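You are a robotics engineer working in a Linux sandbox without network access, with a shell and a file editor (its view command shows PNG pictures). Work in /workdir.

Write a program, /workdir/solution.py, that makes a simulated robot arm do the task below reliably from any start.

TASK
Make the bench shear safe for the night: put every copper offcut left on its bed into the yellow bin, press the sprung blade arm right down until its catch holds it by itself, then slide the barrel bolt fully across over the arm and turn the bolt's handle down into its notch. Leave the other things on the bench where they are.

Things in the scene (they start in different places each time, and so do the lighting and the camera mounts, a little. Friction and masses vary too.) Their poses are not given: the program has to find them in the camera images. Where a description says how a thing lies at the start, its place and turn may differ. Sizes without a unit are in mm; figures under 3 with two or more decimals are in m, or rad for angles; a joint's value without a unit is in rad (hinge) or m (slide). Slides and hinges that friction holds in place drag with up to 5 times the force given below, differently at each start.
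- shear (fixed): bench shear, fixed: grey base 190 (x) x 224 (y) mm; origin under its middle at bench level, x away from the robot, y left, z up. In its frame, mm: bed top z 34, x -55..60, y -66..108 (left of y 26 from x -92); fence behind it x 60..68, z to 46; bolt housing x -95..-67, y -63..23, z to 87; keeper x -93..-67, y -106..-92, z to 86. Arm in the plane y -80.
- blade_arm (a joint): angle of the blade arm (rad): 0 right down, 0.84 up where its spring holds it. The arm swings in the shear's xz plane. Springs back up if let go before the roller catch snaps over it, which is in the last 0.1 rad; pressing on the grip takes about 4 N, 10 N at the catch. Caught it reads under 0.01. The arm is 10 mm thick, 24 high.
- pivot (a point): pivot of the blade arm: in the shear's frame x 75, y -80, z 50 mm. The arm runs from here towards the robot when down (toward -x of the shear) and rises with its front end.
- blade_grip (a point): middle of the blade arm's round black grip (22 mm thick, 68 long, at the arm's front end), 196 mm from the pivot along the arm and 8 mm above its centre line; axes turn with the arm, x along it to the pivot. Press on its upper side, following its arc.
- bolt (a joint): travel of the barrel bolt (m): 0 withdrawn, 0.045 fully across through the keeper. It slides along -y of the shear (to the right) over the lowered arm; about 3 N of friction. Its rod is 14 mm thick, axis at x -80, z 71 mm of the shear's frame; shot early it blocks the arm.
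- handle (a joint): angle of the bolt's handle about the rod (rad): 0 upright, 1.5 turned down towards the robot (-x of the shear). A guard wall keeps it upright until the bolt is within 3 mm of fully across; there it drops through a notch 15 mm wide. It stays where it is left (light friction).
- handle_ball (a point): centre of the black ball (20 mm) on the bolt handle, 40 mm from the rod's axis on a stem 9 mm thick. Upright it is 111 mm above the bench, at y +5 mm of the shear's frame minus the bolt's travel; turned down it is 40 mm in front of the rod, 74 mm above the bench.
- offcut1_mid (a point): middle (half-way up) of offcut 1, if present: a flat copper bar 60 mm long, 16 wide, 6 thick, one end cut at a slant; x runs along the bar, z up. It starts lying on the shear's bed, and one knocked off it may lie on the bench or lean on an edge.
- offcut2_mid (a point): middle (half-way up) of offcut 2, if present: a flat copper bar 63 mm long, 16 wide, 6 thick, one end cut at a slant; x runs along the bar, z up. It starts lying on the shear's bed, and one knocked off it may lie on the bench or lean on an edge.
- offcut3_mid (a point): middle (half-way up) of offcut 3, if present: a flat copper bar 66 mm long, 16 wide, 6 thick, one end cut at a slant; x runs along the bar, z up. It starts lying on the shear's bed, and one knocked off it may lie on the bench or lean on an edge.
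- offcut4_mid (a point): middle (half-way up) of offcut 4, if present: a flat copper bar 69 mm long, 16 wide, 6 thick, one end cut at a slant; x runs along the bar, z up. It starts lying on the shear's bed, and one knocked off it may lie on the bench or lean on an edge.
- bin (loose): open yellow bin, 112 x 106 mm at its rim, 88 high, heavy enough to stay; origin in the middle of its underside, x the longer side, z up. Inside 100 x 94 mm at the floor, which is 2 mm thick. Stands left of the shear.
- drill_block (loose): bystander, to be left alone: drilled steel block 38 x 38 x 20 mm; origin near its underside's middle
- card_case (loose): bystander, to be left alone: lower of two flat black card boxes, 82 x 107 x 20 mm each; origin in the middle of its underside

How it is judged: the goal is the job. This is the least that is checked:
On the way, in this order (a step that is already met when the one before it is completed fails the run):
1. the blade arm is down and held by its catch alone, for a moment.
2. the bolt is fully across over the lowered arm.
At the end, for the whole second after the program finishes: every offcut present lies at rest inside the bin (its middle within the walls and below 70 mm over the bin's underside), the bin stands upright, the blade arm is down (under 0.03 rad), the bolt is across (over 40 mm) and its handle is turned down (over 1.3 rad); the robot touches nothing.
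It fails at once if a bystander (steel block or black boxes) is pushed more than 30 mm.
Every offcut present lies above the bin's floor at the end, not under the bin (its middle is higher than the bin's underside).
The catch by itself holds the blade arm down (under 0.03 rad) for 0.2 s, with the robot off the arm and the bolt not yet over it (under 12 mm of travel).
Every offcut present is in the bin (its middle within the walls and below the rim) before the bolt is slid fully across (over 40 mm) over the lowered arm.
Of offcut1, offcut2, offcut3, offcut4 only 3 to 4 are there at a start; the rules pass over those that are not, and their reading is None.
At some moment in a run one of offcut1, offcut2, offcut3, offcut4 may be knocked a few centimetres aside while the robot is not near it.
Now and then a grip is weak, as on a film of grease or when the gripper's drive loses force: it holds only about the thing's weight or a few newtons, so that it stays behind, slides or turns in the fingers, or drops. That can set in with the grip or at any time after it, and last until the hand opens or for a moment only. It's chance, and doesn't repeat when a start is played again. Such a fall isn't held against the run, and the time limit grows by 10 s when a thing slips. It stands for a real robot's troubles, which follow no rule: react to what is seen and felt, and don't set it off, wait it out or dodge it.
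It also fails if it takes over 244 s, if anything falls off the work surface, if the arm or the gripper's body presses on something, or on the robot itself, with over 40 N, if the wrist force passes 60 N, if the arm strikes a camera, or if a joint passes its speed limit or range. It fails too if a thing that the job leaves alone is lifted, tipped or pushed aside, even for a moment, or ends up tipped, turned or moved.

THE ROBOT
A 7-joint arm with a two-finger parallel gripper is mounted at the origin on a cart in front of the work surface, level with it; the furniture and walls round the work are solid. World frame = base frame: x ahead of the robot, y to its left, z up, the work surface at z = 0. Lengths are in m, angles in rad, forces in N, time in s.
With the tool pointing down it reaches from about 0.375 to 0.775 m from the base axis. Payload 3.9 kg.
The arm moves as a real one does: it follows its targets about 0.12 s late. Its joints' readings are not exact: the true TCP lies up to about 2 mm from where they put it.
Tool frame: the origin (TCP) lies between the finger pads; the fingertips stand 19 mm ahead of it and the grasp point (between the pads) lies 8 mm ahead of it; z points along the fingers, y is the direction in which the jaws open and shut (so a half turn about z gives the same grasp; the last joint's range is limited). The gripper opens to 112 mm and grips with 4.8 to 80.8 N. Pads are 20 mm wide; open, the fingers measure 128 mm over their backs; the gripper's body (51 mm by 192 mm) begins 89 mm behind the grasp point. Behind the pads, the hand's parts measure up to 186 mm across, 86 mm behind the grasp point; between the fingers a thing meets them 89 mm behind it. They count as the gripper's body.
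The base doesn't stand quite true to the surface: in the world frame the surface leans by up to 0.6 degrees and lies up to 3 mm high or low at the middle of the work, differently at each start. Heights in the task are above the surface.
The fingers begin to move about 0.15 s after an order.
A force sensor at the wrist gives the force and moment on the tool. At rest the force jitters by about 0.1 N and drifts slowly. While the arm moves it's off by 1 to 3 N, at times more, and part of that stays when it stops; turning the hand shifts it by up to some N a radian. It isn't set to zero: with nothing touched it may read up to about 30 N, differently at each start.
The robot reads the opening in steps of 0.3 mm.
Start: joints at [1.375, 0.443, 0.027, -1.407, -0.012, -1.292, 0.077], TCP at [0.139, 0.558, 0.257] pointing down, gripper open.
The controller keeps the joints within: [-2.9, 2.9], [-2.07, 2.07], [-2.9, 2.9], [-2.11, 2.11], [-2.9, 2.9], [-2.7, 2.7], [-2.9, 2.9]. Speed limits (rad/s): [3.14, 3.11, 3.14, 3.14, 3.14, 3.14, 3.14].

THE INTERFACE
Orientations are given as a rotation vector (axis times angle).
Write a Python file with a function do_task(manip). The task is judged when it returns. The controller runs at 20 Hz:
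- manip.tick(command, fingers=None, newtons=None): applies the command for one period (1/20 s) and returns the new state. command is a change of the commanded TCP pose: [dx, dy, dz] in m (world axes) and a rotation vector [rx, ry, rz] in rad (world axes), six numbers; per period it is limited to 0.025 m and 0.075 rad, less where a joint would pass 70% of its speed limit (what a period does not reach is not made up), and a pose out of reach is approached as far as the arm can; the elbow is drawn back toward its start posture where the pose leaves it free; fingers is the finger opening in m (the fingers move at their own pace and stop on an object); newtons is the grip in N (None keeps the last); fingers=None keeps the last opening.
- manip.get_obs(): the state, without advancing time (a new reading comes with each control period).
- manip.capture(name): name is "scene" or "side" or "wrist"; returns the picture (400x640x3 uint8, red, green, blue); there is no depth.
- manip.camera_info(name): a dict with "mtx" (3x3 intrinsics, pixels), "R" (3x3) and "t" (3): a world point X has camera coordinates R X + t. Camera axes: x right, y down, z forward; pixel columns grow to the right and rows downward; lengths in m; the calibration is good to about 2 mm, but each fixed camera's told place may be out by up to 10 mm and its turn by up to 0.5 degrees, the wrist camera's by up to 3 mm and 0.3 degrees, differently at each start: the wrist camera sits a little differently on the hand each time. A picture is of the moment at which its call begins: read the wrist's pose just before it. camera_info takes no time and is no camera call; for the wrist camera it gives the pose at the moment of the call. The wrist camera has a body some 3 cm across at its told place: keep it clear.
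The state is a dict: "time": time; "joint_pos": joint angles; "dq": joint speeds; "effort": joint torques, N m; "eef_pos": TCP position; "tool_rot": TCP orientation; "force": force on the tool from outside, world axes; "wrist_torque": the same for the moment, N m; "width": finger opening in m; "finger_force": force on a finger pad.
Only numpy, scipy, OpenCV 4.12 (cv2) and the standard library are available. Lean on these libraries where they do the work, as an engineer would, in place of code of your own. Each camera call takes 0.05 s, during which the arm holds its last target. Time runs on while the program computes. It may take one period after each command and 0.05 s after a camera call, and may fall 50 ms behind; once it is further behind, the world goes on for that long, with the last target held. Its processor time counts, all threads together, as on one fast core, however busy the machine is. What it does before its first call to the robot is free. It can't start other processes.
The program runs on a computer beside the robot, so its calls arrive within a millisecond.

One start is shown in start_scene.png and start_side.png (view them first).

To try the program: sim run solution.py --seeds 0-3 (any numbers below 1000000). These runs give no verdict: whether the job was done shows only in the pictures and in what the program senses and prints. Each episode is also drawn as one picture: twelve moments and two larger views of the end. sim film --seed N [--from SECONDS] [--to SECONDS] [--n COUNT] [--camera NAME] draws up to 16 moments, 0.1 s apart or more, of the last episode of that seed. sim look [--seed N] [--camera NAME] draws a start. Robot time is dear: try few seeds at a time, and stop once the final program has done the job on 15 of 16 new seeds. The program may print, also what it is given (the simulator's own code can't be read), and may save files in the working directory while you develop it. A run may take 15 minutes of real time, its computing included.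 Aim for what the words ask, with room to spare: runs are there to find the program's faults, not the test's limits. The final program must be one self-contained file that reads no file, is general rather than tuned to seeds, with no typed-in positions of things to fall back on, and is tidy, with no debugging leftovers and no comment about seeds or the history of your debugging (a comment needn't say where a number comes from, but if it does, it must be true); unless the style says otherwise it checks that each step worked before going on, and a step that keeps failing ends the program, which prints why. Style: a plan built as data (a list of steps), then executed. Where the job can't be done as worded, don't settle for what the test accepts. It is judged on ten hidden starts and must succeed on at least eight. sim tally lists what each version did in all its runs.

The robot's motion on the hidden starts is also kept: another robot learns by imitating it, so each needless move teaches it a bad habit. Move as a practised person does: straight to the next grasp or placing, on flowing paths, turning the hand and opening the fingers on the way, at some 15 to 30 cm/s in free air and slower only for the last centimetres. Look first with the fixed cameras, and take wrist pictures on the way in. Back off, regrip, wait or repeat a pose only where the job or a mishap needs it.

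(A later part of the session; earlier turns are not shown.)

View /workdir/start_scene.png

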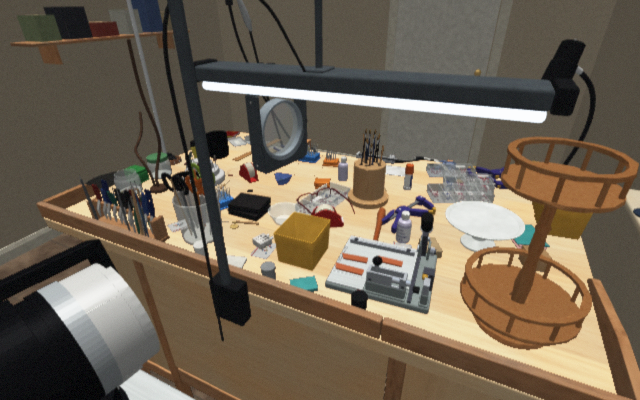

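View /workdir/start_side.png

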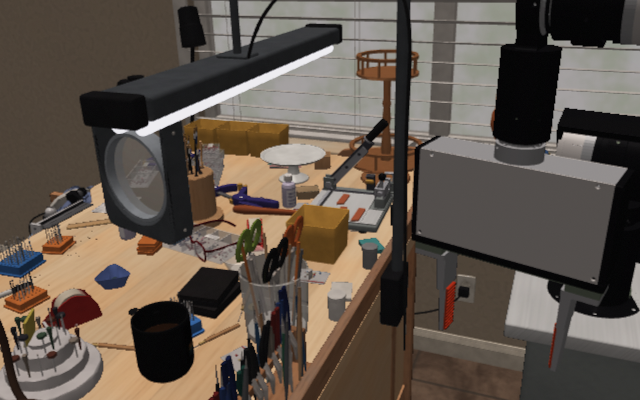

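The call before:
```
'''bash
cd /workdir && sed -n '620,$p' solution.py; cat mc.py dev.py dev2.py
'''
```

```text
        points = np.argwhere(patch)[:, ::-1] + [left, top]
        middle, size, angle = cv2.minAreaRect(points.astype(np.float32))
        angle = np.radians(angle) + (size[0] < size[1]) * np.pi / 2
        if 35 < max(size) < 78 and 4 < min(size) < 23 and area > 0.6 * size[0] * size[1]:
            lines.append(middle + np.outer([-0.5, 0.5], [np.cos(angle), np.sin(angle)]) * max(size))
        elif area > 1100 and x < 0.09:
            lines += [line + [left, top] for line in split_patch(patch)]
    return [np.c_[MAP_LOW + line / 1000, [BAR_Z] * 2] for line in lines]


# ---------------------------------------------------------------------------------------------
# Keeping the hand clear
# ---------------------------------------------------------------------------------------------
FINGERTIP = corners((-10, -5, 0, 5, 10), (0, 4, 8), [19])    # y from the pad's face outwards
FINGER = np.r_[corners((-11, 11), (0, 10), (0, -15)), corners((-13, 0, 13), (0, 9, 18), (-32, -55))]
HAND_BODY = np.r_[corners((-26, 0, 26), range(-96, 97, 12), [-78]),
                  corners((-26, 26), range(-96, 97, 12), range(-98, -210, -20)),
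                  corners((51, 66, 81), (-9, 21), (-157, -187))]


def both_fingers(points, opening):
    """The points of one finger on both fingers; `opening` may hold one value per pose."""
    points = points + np.multiply.outer(np.asarray(opening) / 2, [0, 1, 0])[..., None, :]
    return np.concatenate([points, points * [1, -1, 1]], -2)


class Terrain:
    """Heights of all that stands on the bench round the shear."""

    def __init__(self, shear, bin_frame, bars, blade=BLADE_UP):
        self.shear = shear
        self.heights = np.zeros(MAP_SIZE[::-1], np.float32)
        blocks = [(corners(b[:2], b[2:4], [0]), b[4] / 1000) for b in SHEAR_BLOCKS]
        for along in np.arange(0, 0.23, 0.01):
            half = 0.012 if along > 0.14 else 0.007
            piece = blade_point(blade, along + mm(0, 10, 0, 10), mm(-12, -12, 19, 19))
            blocks.append((np.r_[piece + [0, half, 0], piece - [0, half, 0]], piece[:, 2].max()))
        blocks.append((shear.local(bin_frame.world(BIN_CORNERS)), BIN_HEIGHT))
        blocks.append((shear.local(FRONT_RAIL), FRONT_RAIL[:, 2].max()))
        for bar in bars:
            grid = bar.points(count=5)
            blocks += [(grid[k:k + 2].reshape(-1, 3), grid[k:k + 2, :, 2].max() + BAR_THICK / 2)
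                       for k in range(4)]
        for points, top in sorted(blocks, key=lambda block: block[1]):
            outline = cv2.convexHull(cells(points).round().astype(np.int32))
            cv2.fillConvexPoly(self.heights, outline, float(top))
        self.widened = {}

    def gap(self, poses, points, margin):
        """Per pose, the least height of hand points over the terrain widened by `margin` mm."""
        if margin not in self.widened:
            self.widened[margin] = cv2.dilate(self.heights, np.ones((2 * margin + 1,) * 2, np.uint8))
        spots = self.shear.local(points @ hand_rotation(poses).as_matrix().transpose(0, 2, 1)
                                 + poses[:, None, :3])
        index = np.clip(cells(spots).round().astype(int), 0, np.array(MAP_SIZE) - 1)
        return (spots[..., 2] - self.widened[margin][index[..., 1], index[..., 0]]).min(1)

    def arch(self, poses, opening, lift, load):
        """The poses of a route, raised to an arch that clears the terrain and lifts at its ends."""
        points = np.r_[both_fingers(np.r_[FINGERTIP, FINGER], opening), HAND_BODY, load]
        need = poses[:, 2] + np.maximum(0.02 - self.gap(poses, points, 10), 0)
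        need[[0, -1]] = np.maximum(need[[0, -1]], poses[[0, -1], 2] + lift)
        hull = ConvexHull(np.r_[np.c_[np.arange(len(need)), need], [[0, -1], [len(need) - 1, -1]]])
        tops = np.sort(hull.vertices[hull.vertices < len(need)])
        return np.c_[poses[:, :2], np.interp(np.arange(len(need)), tops, need[tops]), poses[:, 3:]]


Grasp = namedtuple('Grasp', 'pose opening width load')


def grasp_options(bar, others, shear, present_yaw):
    """Ways to take a bar, as rows: pose (6), opening, width held, cost.

    The jaws close across the bar or, failing that, on its ends. The hand may pitch about the jaws'
    axis to keep the elbow from the lamp, and be a little askew to keep its body from the blade arm.
    """
    copper = np.concatenate([b.points(count=24).reshape(-1, 3) for b in [bar, *others]])
    holds = []                              # point, heading, width, cost
    for shift in mm(0, -9, 9, -18, 18):
        spot = bar.middle + shift * (bar.ends[1] - bar.ends[0]) / bar.length
        holds += [[*spot, bar.yaw + skew, BAR_WIDTH, 40 * abs(shift) - 4 * skew] for skew in (0, -0.18)]
        beside = (copper - spot)[np.abs(np.cross(copper - spot, bar.across)[:, 2]) < 0.013] @ bar.across
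        beside = beside[np.abs(beside) < 0.036]
        if np.ptp(beside) > BAR_WIDTH + 0.01:                   # take a close neighbour along
            middle = spot + bar.across * (beside.min() + beside.max()) / 2
            holds.append([*middle, bar.yaw, np.ptp(beside), 2 + 40 * abs(shift)])
    for shift in mm(0, -6, 6):
        holds.append([*(bar.middle + shift * bar.across), bar.yaw + np.pi / 2, bar.length + 0.002,
                      3 + 40 * abs(shift)])
    hold, slack, flip, pitch = [grid.ravel() for grid in np.meshgrid(
        range(len(holds)), mm(14, 7), (0, np.pi), np.arange(-12, 13) * 0.05)]
    holds = np.array(holds)[hold]
    yaw = wrap(holds[:, 3] + flip + shear.yaw - 0.8) + 0.8
    poses = np.c_[shear.world(holds[:, :3]), yaw, pitch * np.sin(yaw), -pitch * np.cos(yaw)]
    poses[:, :3] -= hand_rotation(poses).apply([0, 0, TIP])
    costs = holds[:, 5] + 0.6 * (slack < 0.01) + 2 * np.abs(pitch) + 0.8 * np.abs(yaw - present_yaw)
    away_from_lamp = poses[:, 4] - poses[:, 5] > -0.01
    return np.c_[poses, holds[:, 4] + slack, holds[:, 4], costs][away_from_lamp]


# ---------------------------------------------------------------------------------------------
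# The job
# ---------------------------------------------------------------------------------------------
class Job:
    """What is known of the scene, and the steps that act on it."""

    def __init__(self, manip):
        self.manip, self.arm = manip, Arm(manip)
        self.camera_offset = np.zeros(3)
        self.shear = self.bin = self.white = self.hue = None
        self.first_view = self.first_ball = None
        self.bars = []                      # offcuts known to lie outside the bin
        self.unplaced = 0                   # offcuts that were lost from sight
        self.extra_depth = 0.0
        self.blade = BLADE_UP
        self.ball = np.zeros(2)             # bolt travel, handle angle
        self.has_ball = False
        self.unloaded = None                # the force reading just before the ball was gripped

    # ----- seeing

    def picture(self, name):
        state, info = self.manip.get_obs(), self.manip.camera_info(name)
        view = View(self.manip.capture(name), info)
        if name == 'wrist':
            rot = Rotation.from_rotvec(state['tool_rot']).as_matrix()
            view.eye = view.eye + rot @ self.camera_offset
            view.seen[BODY_ROW:] = 0
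            for part in (corners((-12, 12), (-1.5, 11), (21, -36)), corners((-14, 14), (0, 22), (-28, -80))):
                for finger in np.split(both_fingers(part, state['width']), 2):
                    view.hide(finger @ rot.T + state['eef_pos'])
        return view

    def glance(self, first=False, at_bin=False):
        """Take a wrist picture without stopping, and bring shear, bin and offcuts up to date."""
        view = self.picture('wrist')
        shear = fit_shear(view, align_shear(view, self.shear) if first else self.shear)
        self.shear = shear or self.shear
        self.arm.tick()
        if at_bin:
            if shear is None:
                raise Failure('the wrist camera does not show the shear')
            self.white = bed_colour(view, shear)
            self.hue = copper_hue(view, self.white, shear)
            self.bin = fit_bin(view, self.white, shear, self.bin) or self.bin
        self.track_bars(view)
        self.arm.tick()
        return view

    def track_bars(self, view):
        hue, saturation, value = cv2.split(view.hsv(self.white))
        copper = (np.abs(hue - self.hue) < 5.5) & (saturation > 0.3) & (value > 0.2)
        view.hide(self.bin.world(BIN_CORNERS))
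        view.hide(FRONT_RAIL)
        copper, seen = [(view.top_view(layer.astype(np.float32), self.shear, MAP_LOW, MAP_SIZE, 0.001,
                                       BAR_Z) > 0.5).astype(np.uint8) for layer in (copper, view.seen)]
        copper = cv2.morphologyEx(copper * seen, cv2.MORPH_OPEN, np.ones((3, 3), np.uint8))
        eye, old, bars = self.shear.local(view.eye), list(self.bars), []
        for ends in sight_bars(copper, seen):
            known = next((bar for bar in old if bar.seen_again((eye, ends))), None)
            bars.append(known.seen_again((eye, ends)) if known else Bar([(eye, ends)]))
            old = [bar for bar in old if bar is not known]
        for bar in old:                     # keep those that this picture does not speak against
            points = bar.points(inset=0.004)[1:-1]
            points = eye + (points - eye) * (BAR_Z - eye[2]) / (points[..., 2:] - eye[2])
            visible = sample(seen, cells(points)) > 0
            doubled = any(np.linalg.norm(bar.middle[:2] - new.middle[:2]) < 0.012 for new in bars)
            if not doubled and (visible.sum() < 6 or sample(copper, cells(points))[visible].mean() > 0.7):
                bars.append(bar)
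        self.unplaced = max(0, self.unplaced + len(self.bars) - len(bars))
        self.bars = bars

    def scene(self):
        """A scene picture and the shear's pose in it, corrected for that camera's error."""
        shift = ball_shift(self.first_view, self.shear.world(self.first_ball), 0.024)
        return self.picture('scene'), Frame(self.shear.pose + np.r_[shift, 0, 0, 0])

    def terrain(self, without=None):
        return Terrain(self.shear, self.bin, [b for b in self.bars if b is not without], self.blade)

    def over_shear(self, point):
        """The upright hand, its tips at a point of the shear's frame and its camera on the left."""
        return hand_pose(self.shear.world(point), self.shear.yaw + np.pi / 2)

    def route_to(self, goal, opening, lift=(0.0, 0.0), load=np.zeros((0, 3))):
        """Poses from above the present set point to above `goal`, clear of bench and lamp.

        Where the elbow would brush the lamp post, the wrist leans away from it on the way.
        """
        start, terrain = self.arm.setpoint, self.terrain()
        share = np.linspace(0, 1, 13)[:, None]
        routes = np.array([
            terrain.arch(start + share * (goal - start) + np.sin(np.pi * share) * [0, 0, 0, 0, lean, -lean],
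                         opening, lift, load) for lean in (0, 0.04, 0.08, 0.13, 0.2)])
        gaps = route_clearance(self.arm.posture, routes)[:, :-1].min(1)
        return routes[np.argmax(gaps >= min(ARM_GAP_WANTED, gaps.max() - 0.002))]

    def look_first(self):
        """Find shear and bin with the scene camera, and calibrate the wrist camera."""
        self.camera_offset = np.zeros(3)
        self.camera_offset = wrist_camera_offset(self.picture('wrist'), self.manip.get_obs())
        view = self.first_view = self.picture('scene')
        self.shear = search_shear(view)
        self.white = bed_colour(view, self.shear)
        self.bin = fit_bin(view, self.white, self.shear)
        if self.bin is None:
            raise Failure('the scene camera does not show the bin')

    def come_round_lamp(self):
        """Swing over to the work, taking wrist pictures on the way down."""
        arm = self.arm
        knots = np.r_[[arm.setpoint], WAY_ROUND_LAMP]
        way = np.r_[0, np.cumsum(np.linalg.norm(np.diff(knots[:, :3], axis=0), axis=1))]
        arm.plan((CubicSpline(way, knots, bc_type='natural')(np.linspace(0, way[-1], 60)), FAST))
        for height, first in ((0.55, True), (0.46, False)):
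            arm.run(lambda: arm.position[1] < 0 and arm.position[2] < height)
            view = self.glance(first, at_bin=True)
        self.ball = bolt_state(view, self.shear)
        self.first_ball = ball_point(*self.ball)
        self.unplaced = max(self.unplaced, 3 - len(self.bars))
        arm.fingers(0.03)
        arm.run(lambda: len(arm.queue) < 3)

    def look_round(self):
        """Rise over the shear to find offcuts that are not where they were."""
        arm = self.arm
        for spot in (mm(-40, -10, 235), mm(-40, 70, 215)):
            goal = self.over_shear(spot)
            arm.plan((self.route_to(goal, arm.width), FAST))
            arm.run(lambda: np.linalg.norm(arm.position - goal[:3]) < 0.08)
            self.glance()
            arm.run()
            self.glance()
            if not self.unplaced:
                return
        print('An offcut that was lost from sight shows nowhere outside the bin.')
        self.unplaced = 0

    # ----- offcuts

    def safest(self, start, goals, costs):
        """Index and cost of the cheapest goal at which the arm is clear of the furniture."""
        routes = np.linspace(raised(start, 0.04), raised(goals, 0.06), 4, axis=1)
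        routes = np.concatenate([routes, goals[:, None]], 1)
        gaps = route_clearance(self.arm.posture, routes)[:, -3:].min(1)
        costs = np.where(gaps > ARM_GAP_LEAST, costs + 300 * np.maximum(ARM_GAP_WANTED - gaps, 0), np.inf)
        return costs.argmin(), costs.min()

    def choose_grasp(self, bar):
        arm, terrain = self.arm, self.terrain(without=bar)
        others = [other for other in self.bars if other is not bar]
        rows = grasp_options(bar, others, self.shear, arm.setpoint[3])
        poses, costs = rows[:, :6], rows[:, 8]
        tips = both_fingers(FINGERTIP, rows[:, 6])
        rise = np.maximum(0.0007 - terrain.gap(poses, tips, 1), -0.006)
        poses[:, 2] += rise
        bite = BAR_THICK / 2 - rise + 0.01 * np.sin(np.linalg.norm(poses[:, 4:], axis=1))
        costs += 1.0 * (terrain.gap(poses, tips, 3) < 0) + 300 * np.maximum(0.0045 - bite, 0)
        order = np.flatnonzero(bite > 0.002)
        order = order[np.argsort(costs[order])]
        best, lowest = None, np.inf
        for batch in np.split(order, range(60, len(order), 60)):
            if not len(batch) or costs[batch[0]] > lowest:
                break
            arm.tick()
            fingers = terrain.gap(poses[batch], both_fingers(FINGER, rows[batch, 6]), 2)
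            batch = batch[(fingers > 0.002) & (terrain.gap(poses[batch], HAND_BODY, 7) > 0.005)]
            if len(batch):
                index, cost = self.safest(arm.command, poses[batch], costs[batch])
                if cost < lowest:
                    best, lowest = rows[batch[index]], cost
        if best is None:
            raise Failure('there is no room for the hand at an offcut')
< truncated lines 274-316 >
...   goals[:, :3] = self.bin.world(mm(0, 0, 72)) - hand_rotation(goals).apply(grasp.load.mean(0))
        best, cost = self.safest(start, goals, np.linalg.norm(tilts - start[4:], axis=1))
        if np.isinf(cost):
            raise Failure('the arm cannot reach the bin past the lamp')
        goal = goals[best]
        load = np.r_[grasp.load, [[0, 0, TIP + 0.025]]]         # it may swing down in the fingers
        route = self.route_to(goal, held, (0.04, 0), load)
        arm.plan((route[0], NEAR), (route, FAST), (goal, NEAR))

        def dropped():
            return arm.width < 0.004
        arm.run(lambda: dropped() or np.linalg.norm(arm.position[:2] - goal[:2]) < 0.015)
        if dropped():
            arm.halt()
            raise Failure('the offcut slipped out of the fingers')
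        bumped = arm.feeler(UP, 7)
        arm.run(lambda: bumped() or np.linalg.norm(arm.command - goal) < 0.01)
        if bumped():
            arm.stop_here(0.003 * UP)
            self.unplaced += 1              # it may have met the rim: look for it afterwards
        arm.fingers(max(held + 0.012, 0.03))
        arm.wait(0.5, lambda: arm.width > held + 0.001)

    def bin_offcut(self):
        """Put the next offcut in the bin, if one is left."""
        arm = self.arm
        for _ in range(TRIES + 1):
            if self.unplaced:
                self.look_round()
            if not self.bars:
                return
            bar, grasp = self.reach_for_offcut()
            if bar is not None:
                break
        else:
            raise Failure('an offcut never shows twice in the same place')
        self.bars.remove(bar)
        try:
            self.pick(grasp)
            self.carry_to_bin(grasp)
        except Failure:
            if arm.width < 0.004 and np.linalg.norm(arm.position - grasp.pose[:3]) < 0.04:
                self.bars.append(bar)       # it stayed behind: take it deeper next time
                self.extra_depth = 0.001
            else:
                self.unplaced += 1
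            arm.fingers(grasp.opening)
            arm.wait(0.3, lambda: arm.width < 0.004 or arm.width > grasp.width + 0.002)
            arm.plan((raised(arm.command, 0.04), NEAR))
            arm.run(lambda: not arm.queue)
            raise

    # ----- blade arm and bolt

    def on_grip(self, angle):
        """The closed fingers with their near edge on top of the blade arm's grip."""
        return self.over_shear(blade_point(angle, 0.2, 0.019) + mm(8, 0, 0))

    def leave_bed_clear(self):
        """Head for the blade arm's grip, making sure on the way that no offcut is left."""
        arm = self.arm
        for _ in range(5):
            goal = raised(self.on_grip(self.blade), 0.025)
            arm.plan((self.route_to(goal, 0.03), FAST))
            for distance in (0.16, 0.07):
                arm.run(lambda: np.linalg.norm(arm.position - goal[:3]) < distance)
                arm.fingers(0.0, 30)
                self.glance()
            if not self.bars:
                return
            self.bin_offcut()
        raise Failure('offcuts are still lying outside the bin')

    def latch_blade(self):
        """Press the grip down along its arc until the stop is felt, let go, and look."""
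        arm = self.arm
        arm.fingers(0.0, 30)
        if arm.setpoint[2] < self.on_grip(self.blade)[2]:
            goal = self.on_grip(self.blade)
            arm.plan((self.route_to(goal, 0.0), FAST))
        arm.run(lambda: not arm.queue)
        arc = np.array([self.on_grip(a) for a in np.linspace(self.blade, 0.06, 16)])
        stopped = arm.feeler(UP, 18)
        arm.plan((arc[0], 0.1), (arc, NEAR), (self.on_grip(-0.03), CREEP))
        arm.run(lambda: stopped() or arm.position[2] < self.on_grip(0.012)[2])
        arm.halt()
        arm.plan((np.array([self.on_grip(a) for a in (0.1, 0.2, 0.3, 0.35)]), NEAR))
        arm.run(lambda: arm.position[2] > self.on_grip(0.17)[2])
        self.blade = blade_angle(*self.scene(), most=0.25)
        if self.blade > 0.09:
            self.blade = BLADE_UP
            arm.plan((np.array([raised(self.on_grip(a), 0.004) for a in np.linspace(0.4, 0.95, 8)]), NEAR))
            arm.run()
            raise Failure('the catch does not hold the blade arm')

    def on_ball(self, travel, angle):
        """The hand with the ball between its fingertips and its jaws along the bolt.

        While the handle stands up the wrist leans back, which keeps the elbow from the lamp.
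        """
        tilt = -0.2 * (1 - angle / HANDLE_DOWN) * self.shear.rot[:2, 1]
        return hand_pose(self.shear.world(ball_point(travel, angle)), self.shear.yaw, tilt, TIP - 0.009)

    def take_ball(self):
        """Come down round the ball and close until it is caged; a firm grip would bind."""
        arm = self.arm
        goal = self.on_ball(*self.ball)
        arm.fingers(0.032)
        arm.plan((self.route_to(goal, 0.032, lift=(0, 0.04)), FAST),
                 (raised(goal, 0.025), NEAR))
        arm.run(lambda: not arm.queue)
        self.glance()
        goal = self.on_ball(*self.ball)
        arm.plan((goal, 0.08))
        landed = arm.feeler(UP, 8)
        arm.run(lambda: landed() or arm.position[2] < goal[2] + 0.004)
        if landed():
            arm.stop_here()
            self.let_go_ball()
            raise Failure('a fingertip landed on the bolt')
        self.unloaded = arm.force.copy()
        arm.fingers(BALL_SIZE, 30)
        arm.wait(0.5, lambda: arm.width < BALL_SIZE + 0.005)
        self.has_ball = True

    def let_go_ball(self):
        """Open, rise clear of the bolt, and see how it stands."""
        arm = self.arm
        arm.fingers(0.03)
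        self.has_ball = False
        arm.wait(0.5, lambda: arm.width > BALL_SIZE + 0.001)
        arm.plan((raised(arm.setpoint, 0.06), NEAR))
        arm.run()
        self.ball = bolt_state(*self.scene())

    def shoot_bolt(self):
        """Slide the bolt by its ball until the end stop is felt; the ball stays in the fingers."""
        arm = self.arm
        self.take_ball()
        back = self.shear.rot[:, 1]
        blocked = arm.feeler(back, 30)
        arm.plan((self.on_ball(max(self.ball[0], BOLT_TRAVEL - 0.003), 0), 0.07),
                 (self.on_ball(BOLT_TRAVEL + 0.012, 0), 0.02))

        def travel():
            return (self.on_ball(0, 0)[:3] - arm.position) @ back - (arm.width - BALL_SIZE) / 2
        arm.run(lambda: blocked() or travel() > BOLT_TRAVEL - 0.006)
        stopped = arm.feeler(back, 5)
        felt = arm.run(lambda: blocked() or (stopped() and travel() > BOLT_TRAVEL - 0.003))
        reached = travel()
        arm.stop_here()
        if not felt or reached < BOLT_TRAVEL - 0.003:
            self.let_go_ball()
            raise Failure('the bolt does not slide fully across')
        self.ball = np.array([min(reached, BOLT_TRAVEL + 0.001), 0])

    def turn_handle(self):
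        """Swing the ball down about the rod, in a grip light enough to let it turn, and let go."""
        arm = self.arm
        if not self.has_ball:               # the ball was let go after an earlier try
            self.shoot_bolt() if self.ball[1] < 0.2 else self.take_ball()
        travel, angle = self.ball
        arm.fingers(0.0, 8)
        arc = [self.on_ball(travel, a) for a in np.linspace(min(angle, 1.4), 1.4, 14)]
        arm.plan((np.array(arc), 0.07), (self.on_ball(travel, HANDLE_DOWN + 0.3), 0.03))

        def down():
            push, height = arm.force - self.unloaded, arm.position[2]
            return (height < self.on_ball(travel, HANDLE_DOWN + 0.12)[2] or np.linalg.norm(push) > 30
                    or (height < self.on_ball(travel, 1.4)[2] and push[2] > 8))
        arm.run(down) or arm.wait(0.6, down)
        arm.stop_here()
        self.let_go_ball()
        if self.ball[1] < 1.35:
            raise Failure('the handle is not down in its notch')


Step = namedtuple('Step', 'name action tries')


def make_plan(job):
    """The steps of the job. Each checks its own result and raises Failure if that is wrong."""
    return [
        Step('find the shear and the bin', job.look_first, TRIES),
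        Step('come round the lamp', job.come_round_lamp, 1),
        *[Step(f'bin offcut {k} (if there is one)', job.bin_offcut, TRIES + 2) for k in (1, 2, 3, 4)],
        Step('make sure the bed is clear', job.leave_bed_clear, TRIES),
        Step('latch the blade arm', job.latch_blade, TRIES),
        Step('shoot the bolt', job.shoot_bolt, TRIES),
        Step('turn the handle down', job.turn_handle, TRIES),
    ]


def do_task(manip):
    job = Job(manip)
    for step in make_plan(job):
        for _ in range(step.tries):
            try:
                step.action()
                break
            except Failure as failure:
                print(f'{step.name}: {failure}')
        else:
            print(f'Stopped: could not {step.name}.')
            job.arm.run()
            return
    print('Done: offcuts binned, blade arm latched, bolt across, handle down.')
import sys,time,numpy as np,solution as S
from solution import *
from multiprocessing import Pool
np.set_printoptions(precision=2,suppress=True,linewidth=190,legacy='1.25')
class Fake:
    def __init__(s):
        s.q=REST_POSTURE[None].copy();s.qa=s.q.copy();s.t=0;s.w=.112;s.Q=[];s.W=[];s.cpu=[];s.last=time.process_time();s.f=.112;s.hold=0;s.tag='';s.T=[]
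    def get_obs(s):
        O,R=kinematics(s.qa);return dict(time=s.t,joint_pos=s.qa[0],eef_pos=O[7,0],tool_rot=(Rotation.from_matrix(R[6,0])*Rotation.from_rotvec([0,0,np.pi])).as_rotvec(),force=np.zeros(3),width=s.w,finger_force=30.*(s.w<=s.hold))
    def tick(s,c,f=None,n=None):
        s.cpu.append(time.process_time()-s.last)
        s.q=follow(s.q,s.job.arm.command[None],np.array([1.]));s.qa=s.qa+.6*(s.q-s.qa);s.t+=.05
        if f is not None:s.f=f
        s.w=max(s.hold,s.w+np.clip(s.f-s.w,-.004,.004));s.Q.append(s.qa[0]);s.W.append(s.w);s.T.append(s.tag);o=s.get_obs();s.last=time.process_time();return o
def mkbar(x,y,a,L,z=BAR_Z):
    e=np.array([x,y,z])+np.outer([-.5,.5],[np.cos(a),np.sin(a),0])*L;out=[]
    for eye in(np.array([x-.1,y,.4]),np.array([x+.1,y,.4])):out.append((eye,eye+(e-eye)*(BAR_Z-.4)/(z-.4)))
    return Bar(out)
def one(seed):
    r=np.random.default_rng(seed);U=r.uniform;m=Fake();j=m.job=Job(m)
    j.shear=Frame([U(.545,.577),U(-.222,-.178),0,U(-.27,.27),0,0])
    while 1:
        j.bin=Frame([U(.52,.585),U(-.005,.075),0,U(-.1,.35),0,0])
        if j.shear.local(j.bin.world(BIN_CORNERS))[:,1].min()>.135:break
    j.bars=[mkbar(x+U(-.005,.005),y+U(-.006,.006),np.pi/2+U(-.2,.2),U(.058,.068)) for x,y in((-.044,.071),(.003,.071),(-.029,-.006),(.017,-.006))]
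    if MODE:
        k=r.integers(4);b=j.bars.pop(k)
        for _ in range(200):
            if MODE==1:a=U(0,6.3);d=U(.015,.045);n=mkbar(b.middle[0]+d*np.cos(a),b.middle[1]+d*np.sin(a),b.yaw+U(-.6,.6),.064)
            else:n=mkbar(U(-.08,.06),U(.12,.19),U(0,3.14),.064,.003)
            P=n.points(count=20).reshape(-1,3)
            if MODE==1:ok=off_bed(n.middle)<-.003 and P[:,0].max()<.06 and not((P[:,0]<-.067)&(P[:,1]<.023)).any() and min(np.linalg.norm(P[:,None]-o.points(count=20).reshape(-1,3)[None],axis=2).min() for o in j.bars)>.002
            else:ok=P[:,1].min()>.113 and (np.abs(j.bin.local(j.shear.world(P))[:,:2]).max(1)>.054).all()
            if ok:break
        else:n=b
        j.bars.append(n)
    j.glance=lambda *a,**k:(j.arm.tick(),j.arm.tick())
    S.bolt_state=lambda *a:np.array([.003,0]);S.blade_angle=lambda *a,**k:0;j.scene=lambda:(0,0)
    G=[];pk=j.pick;cb=j.carry_to_bin
    def pick(g):m.tag='pick';m.hold=g.width;G.append(np.r_[g.pose[3:],g.opening*1000]);pk(g);m.tag='carry'
    def carry(g):cb(g);m.hold=0;m.tag='go'
    j.pick=pick;j.carry_to_bin=carry;err=''
    try:
        j.come_round_lamp();n0=len(m.Q)
        for k in range(4):j.bin_offcut()
        j.leave_bed_clear();n1=len(m.Q);m.tag='blade';j.latch_blade();m.tag='ball';j.take_ball();j.arm.run();j.arm.wait(1)
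    except Failure as f:err=str(f)+str([(b.middle*1000,b.yaw) for b in j.bars]);n1=len(m.Q)
    Q=np.array(m.Q);g=arm_clearance(Q);O,R=kinematics(Q[:n1])
    tall=np.r_[np.c_[blade_point(.84,np.linspace(.02,.16,15),.006),[.007]*15],np.c_[blade_point(.84,np.linspace(.165,.222,12),.008),[.012]*12],[[-.08,.002,.111,.01]]]
    p=(j.shear.world(tall[:,:3])-O[7][:,None])@R[6];d=(np.linalg.norm(np.maximum(np.maximum(mm(-26,-96,-205)-p,p-mm(26,96,-78)),0),axis=2)-tall[:,3]).min(1)
    return g.min()*1000,m.T[g.argmin()],d.min()*1000,m.T[d.argmin()],m.t,max(m.cpu[1:])*1000,err,np.array(G).tolist(),seed,j.shear.pose[[0,1,3]]
MODE=int(sys.argv[1])
if __name__=='__main__':
    R=Pool(4).map(one,range(int(sys.argv[2])))
    for k,n in((0,'arm'),(2,'body'),(4,'time'),(5,'cpu')):print(n,np.percentile([r[k] for r in R],[0,5,25,50,100]))
    for r in sorted(R)[:5]+sorted(R,key=lambda r:r[2])[:3]:print('%.0f %s %.0f %s'%r[:4],r[8],r[9],np.round(r[7],2).tolist())
    F=[r for r in R if r[6]];print(len(F),'fail')
    for r in F[:14]:print(r[8],r[9],r[6])
import sys,pickle,zlib,numpy as np,traceback
sys.path.insert(0,'/workdir')
import solution as S
np.set_printoptions(precision=4,suppress=True,linewidth=170)
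class Log:
    def __init__(s,m):s.m=m;s.L=[];s.P=[];s.job=None
    def get_obs(s):return s.m.get_obs()
    def camera_info(s,n):return s.m.camera_info(n)
    def capture(s,n):
        o=s.m.get_obs();c=s.m.camera_info(n);im=s.m.capture(n);s.P.append((n,c,im,o));return im
    def tick(s,*a):
        o=s.m.tick(*a);s.L.append((s.job.arm.command,o,a));return o
def do_task(m):
    g=Log(m);EV=[]
    def hook(n):
        f=getattr(S.Job,n)
        def w(j,*a,**k):
            g.job=j;t=m.get_obs()['time']
            try:return f(j,*a,**k)
            finally:
                o=m.get_obs();EV.append((n,t,o['time'],j.shear,j.bin,list(j.bars),j.camera_offset,len(g.P),j.unplaced,j.ball,j.blade,a if n=='pick' else None))
                if n in('look_round',):print('%.1f'%t,n,len(j.bars))
        setattr(S.Job,n,w)
    for n in 'look_first glance look_round choose_grasp pick carry_to_bin leave_bed_clear latch_blade take_ball shoot_bolt turn_handle let_go_ball'.split():hook(n)
    try:S.do_task(g)
    except BaseException:print(traceback.format_exc()[-900:]);raise
    finally:
        k=zlib.crc32(g.P[1][1]['t'].tobytes());print('log',k)
        pickle.dump((g.L,g.P,EV),open('logs/%d.pkl'%k,'wb'))
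import sys
sys.path.insert(0,'/workdir')
import dev,numpy as np
S=dev.S
def pick(self,grasp):
    arm=self.arm
    arm.plan((S.raised(grasp.pose,.012),S.NEAR),(S.raised(grasp.pose,.002),S.CREEP));arm.run();arm.wait(.2)
    t=arm.feeler(S.UP,2);arm.plan((S.raised(grasp.pose,-.008),.005));arm.run(t)
    print('touch %.1f tilt %.2f'%((arm.position[2]-grasp.pose[2])*1000,np.linalg.norm(grasp.pose[4:])),self.shear.local(arm.position)*1000)
    arm.stop_here(.0006*S.UP);arm.wait(.2);print('w',arm.close(25))
S.Job.pick=pick
do_task=dev.do_task
```

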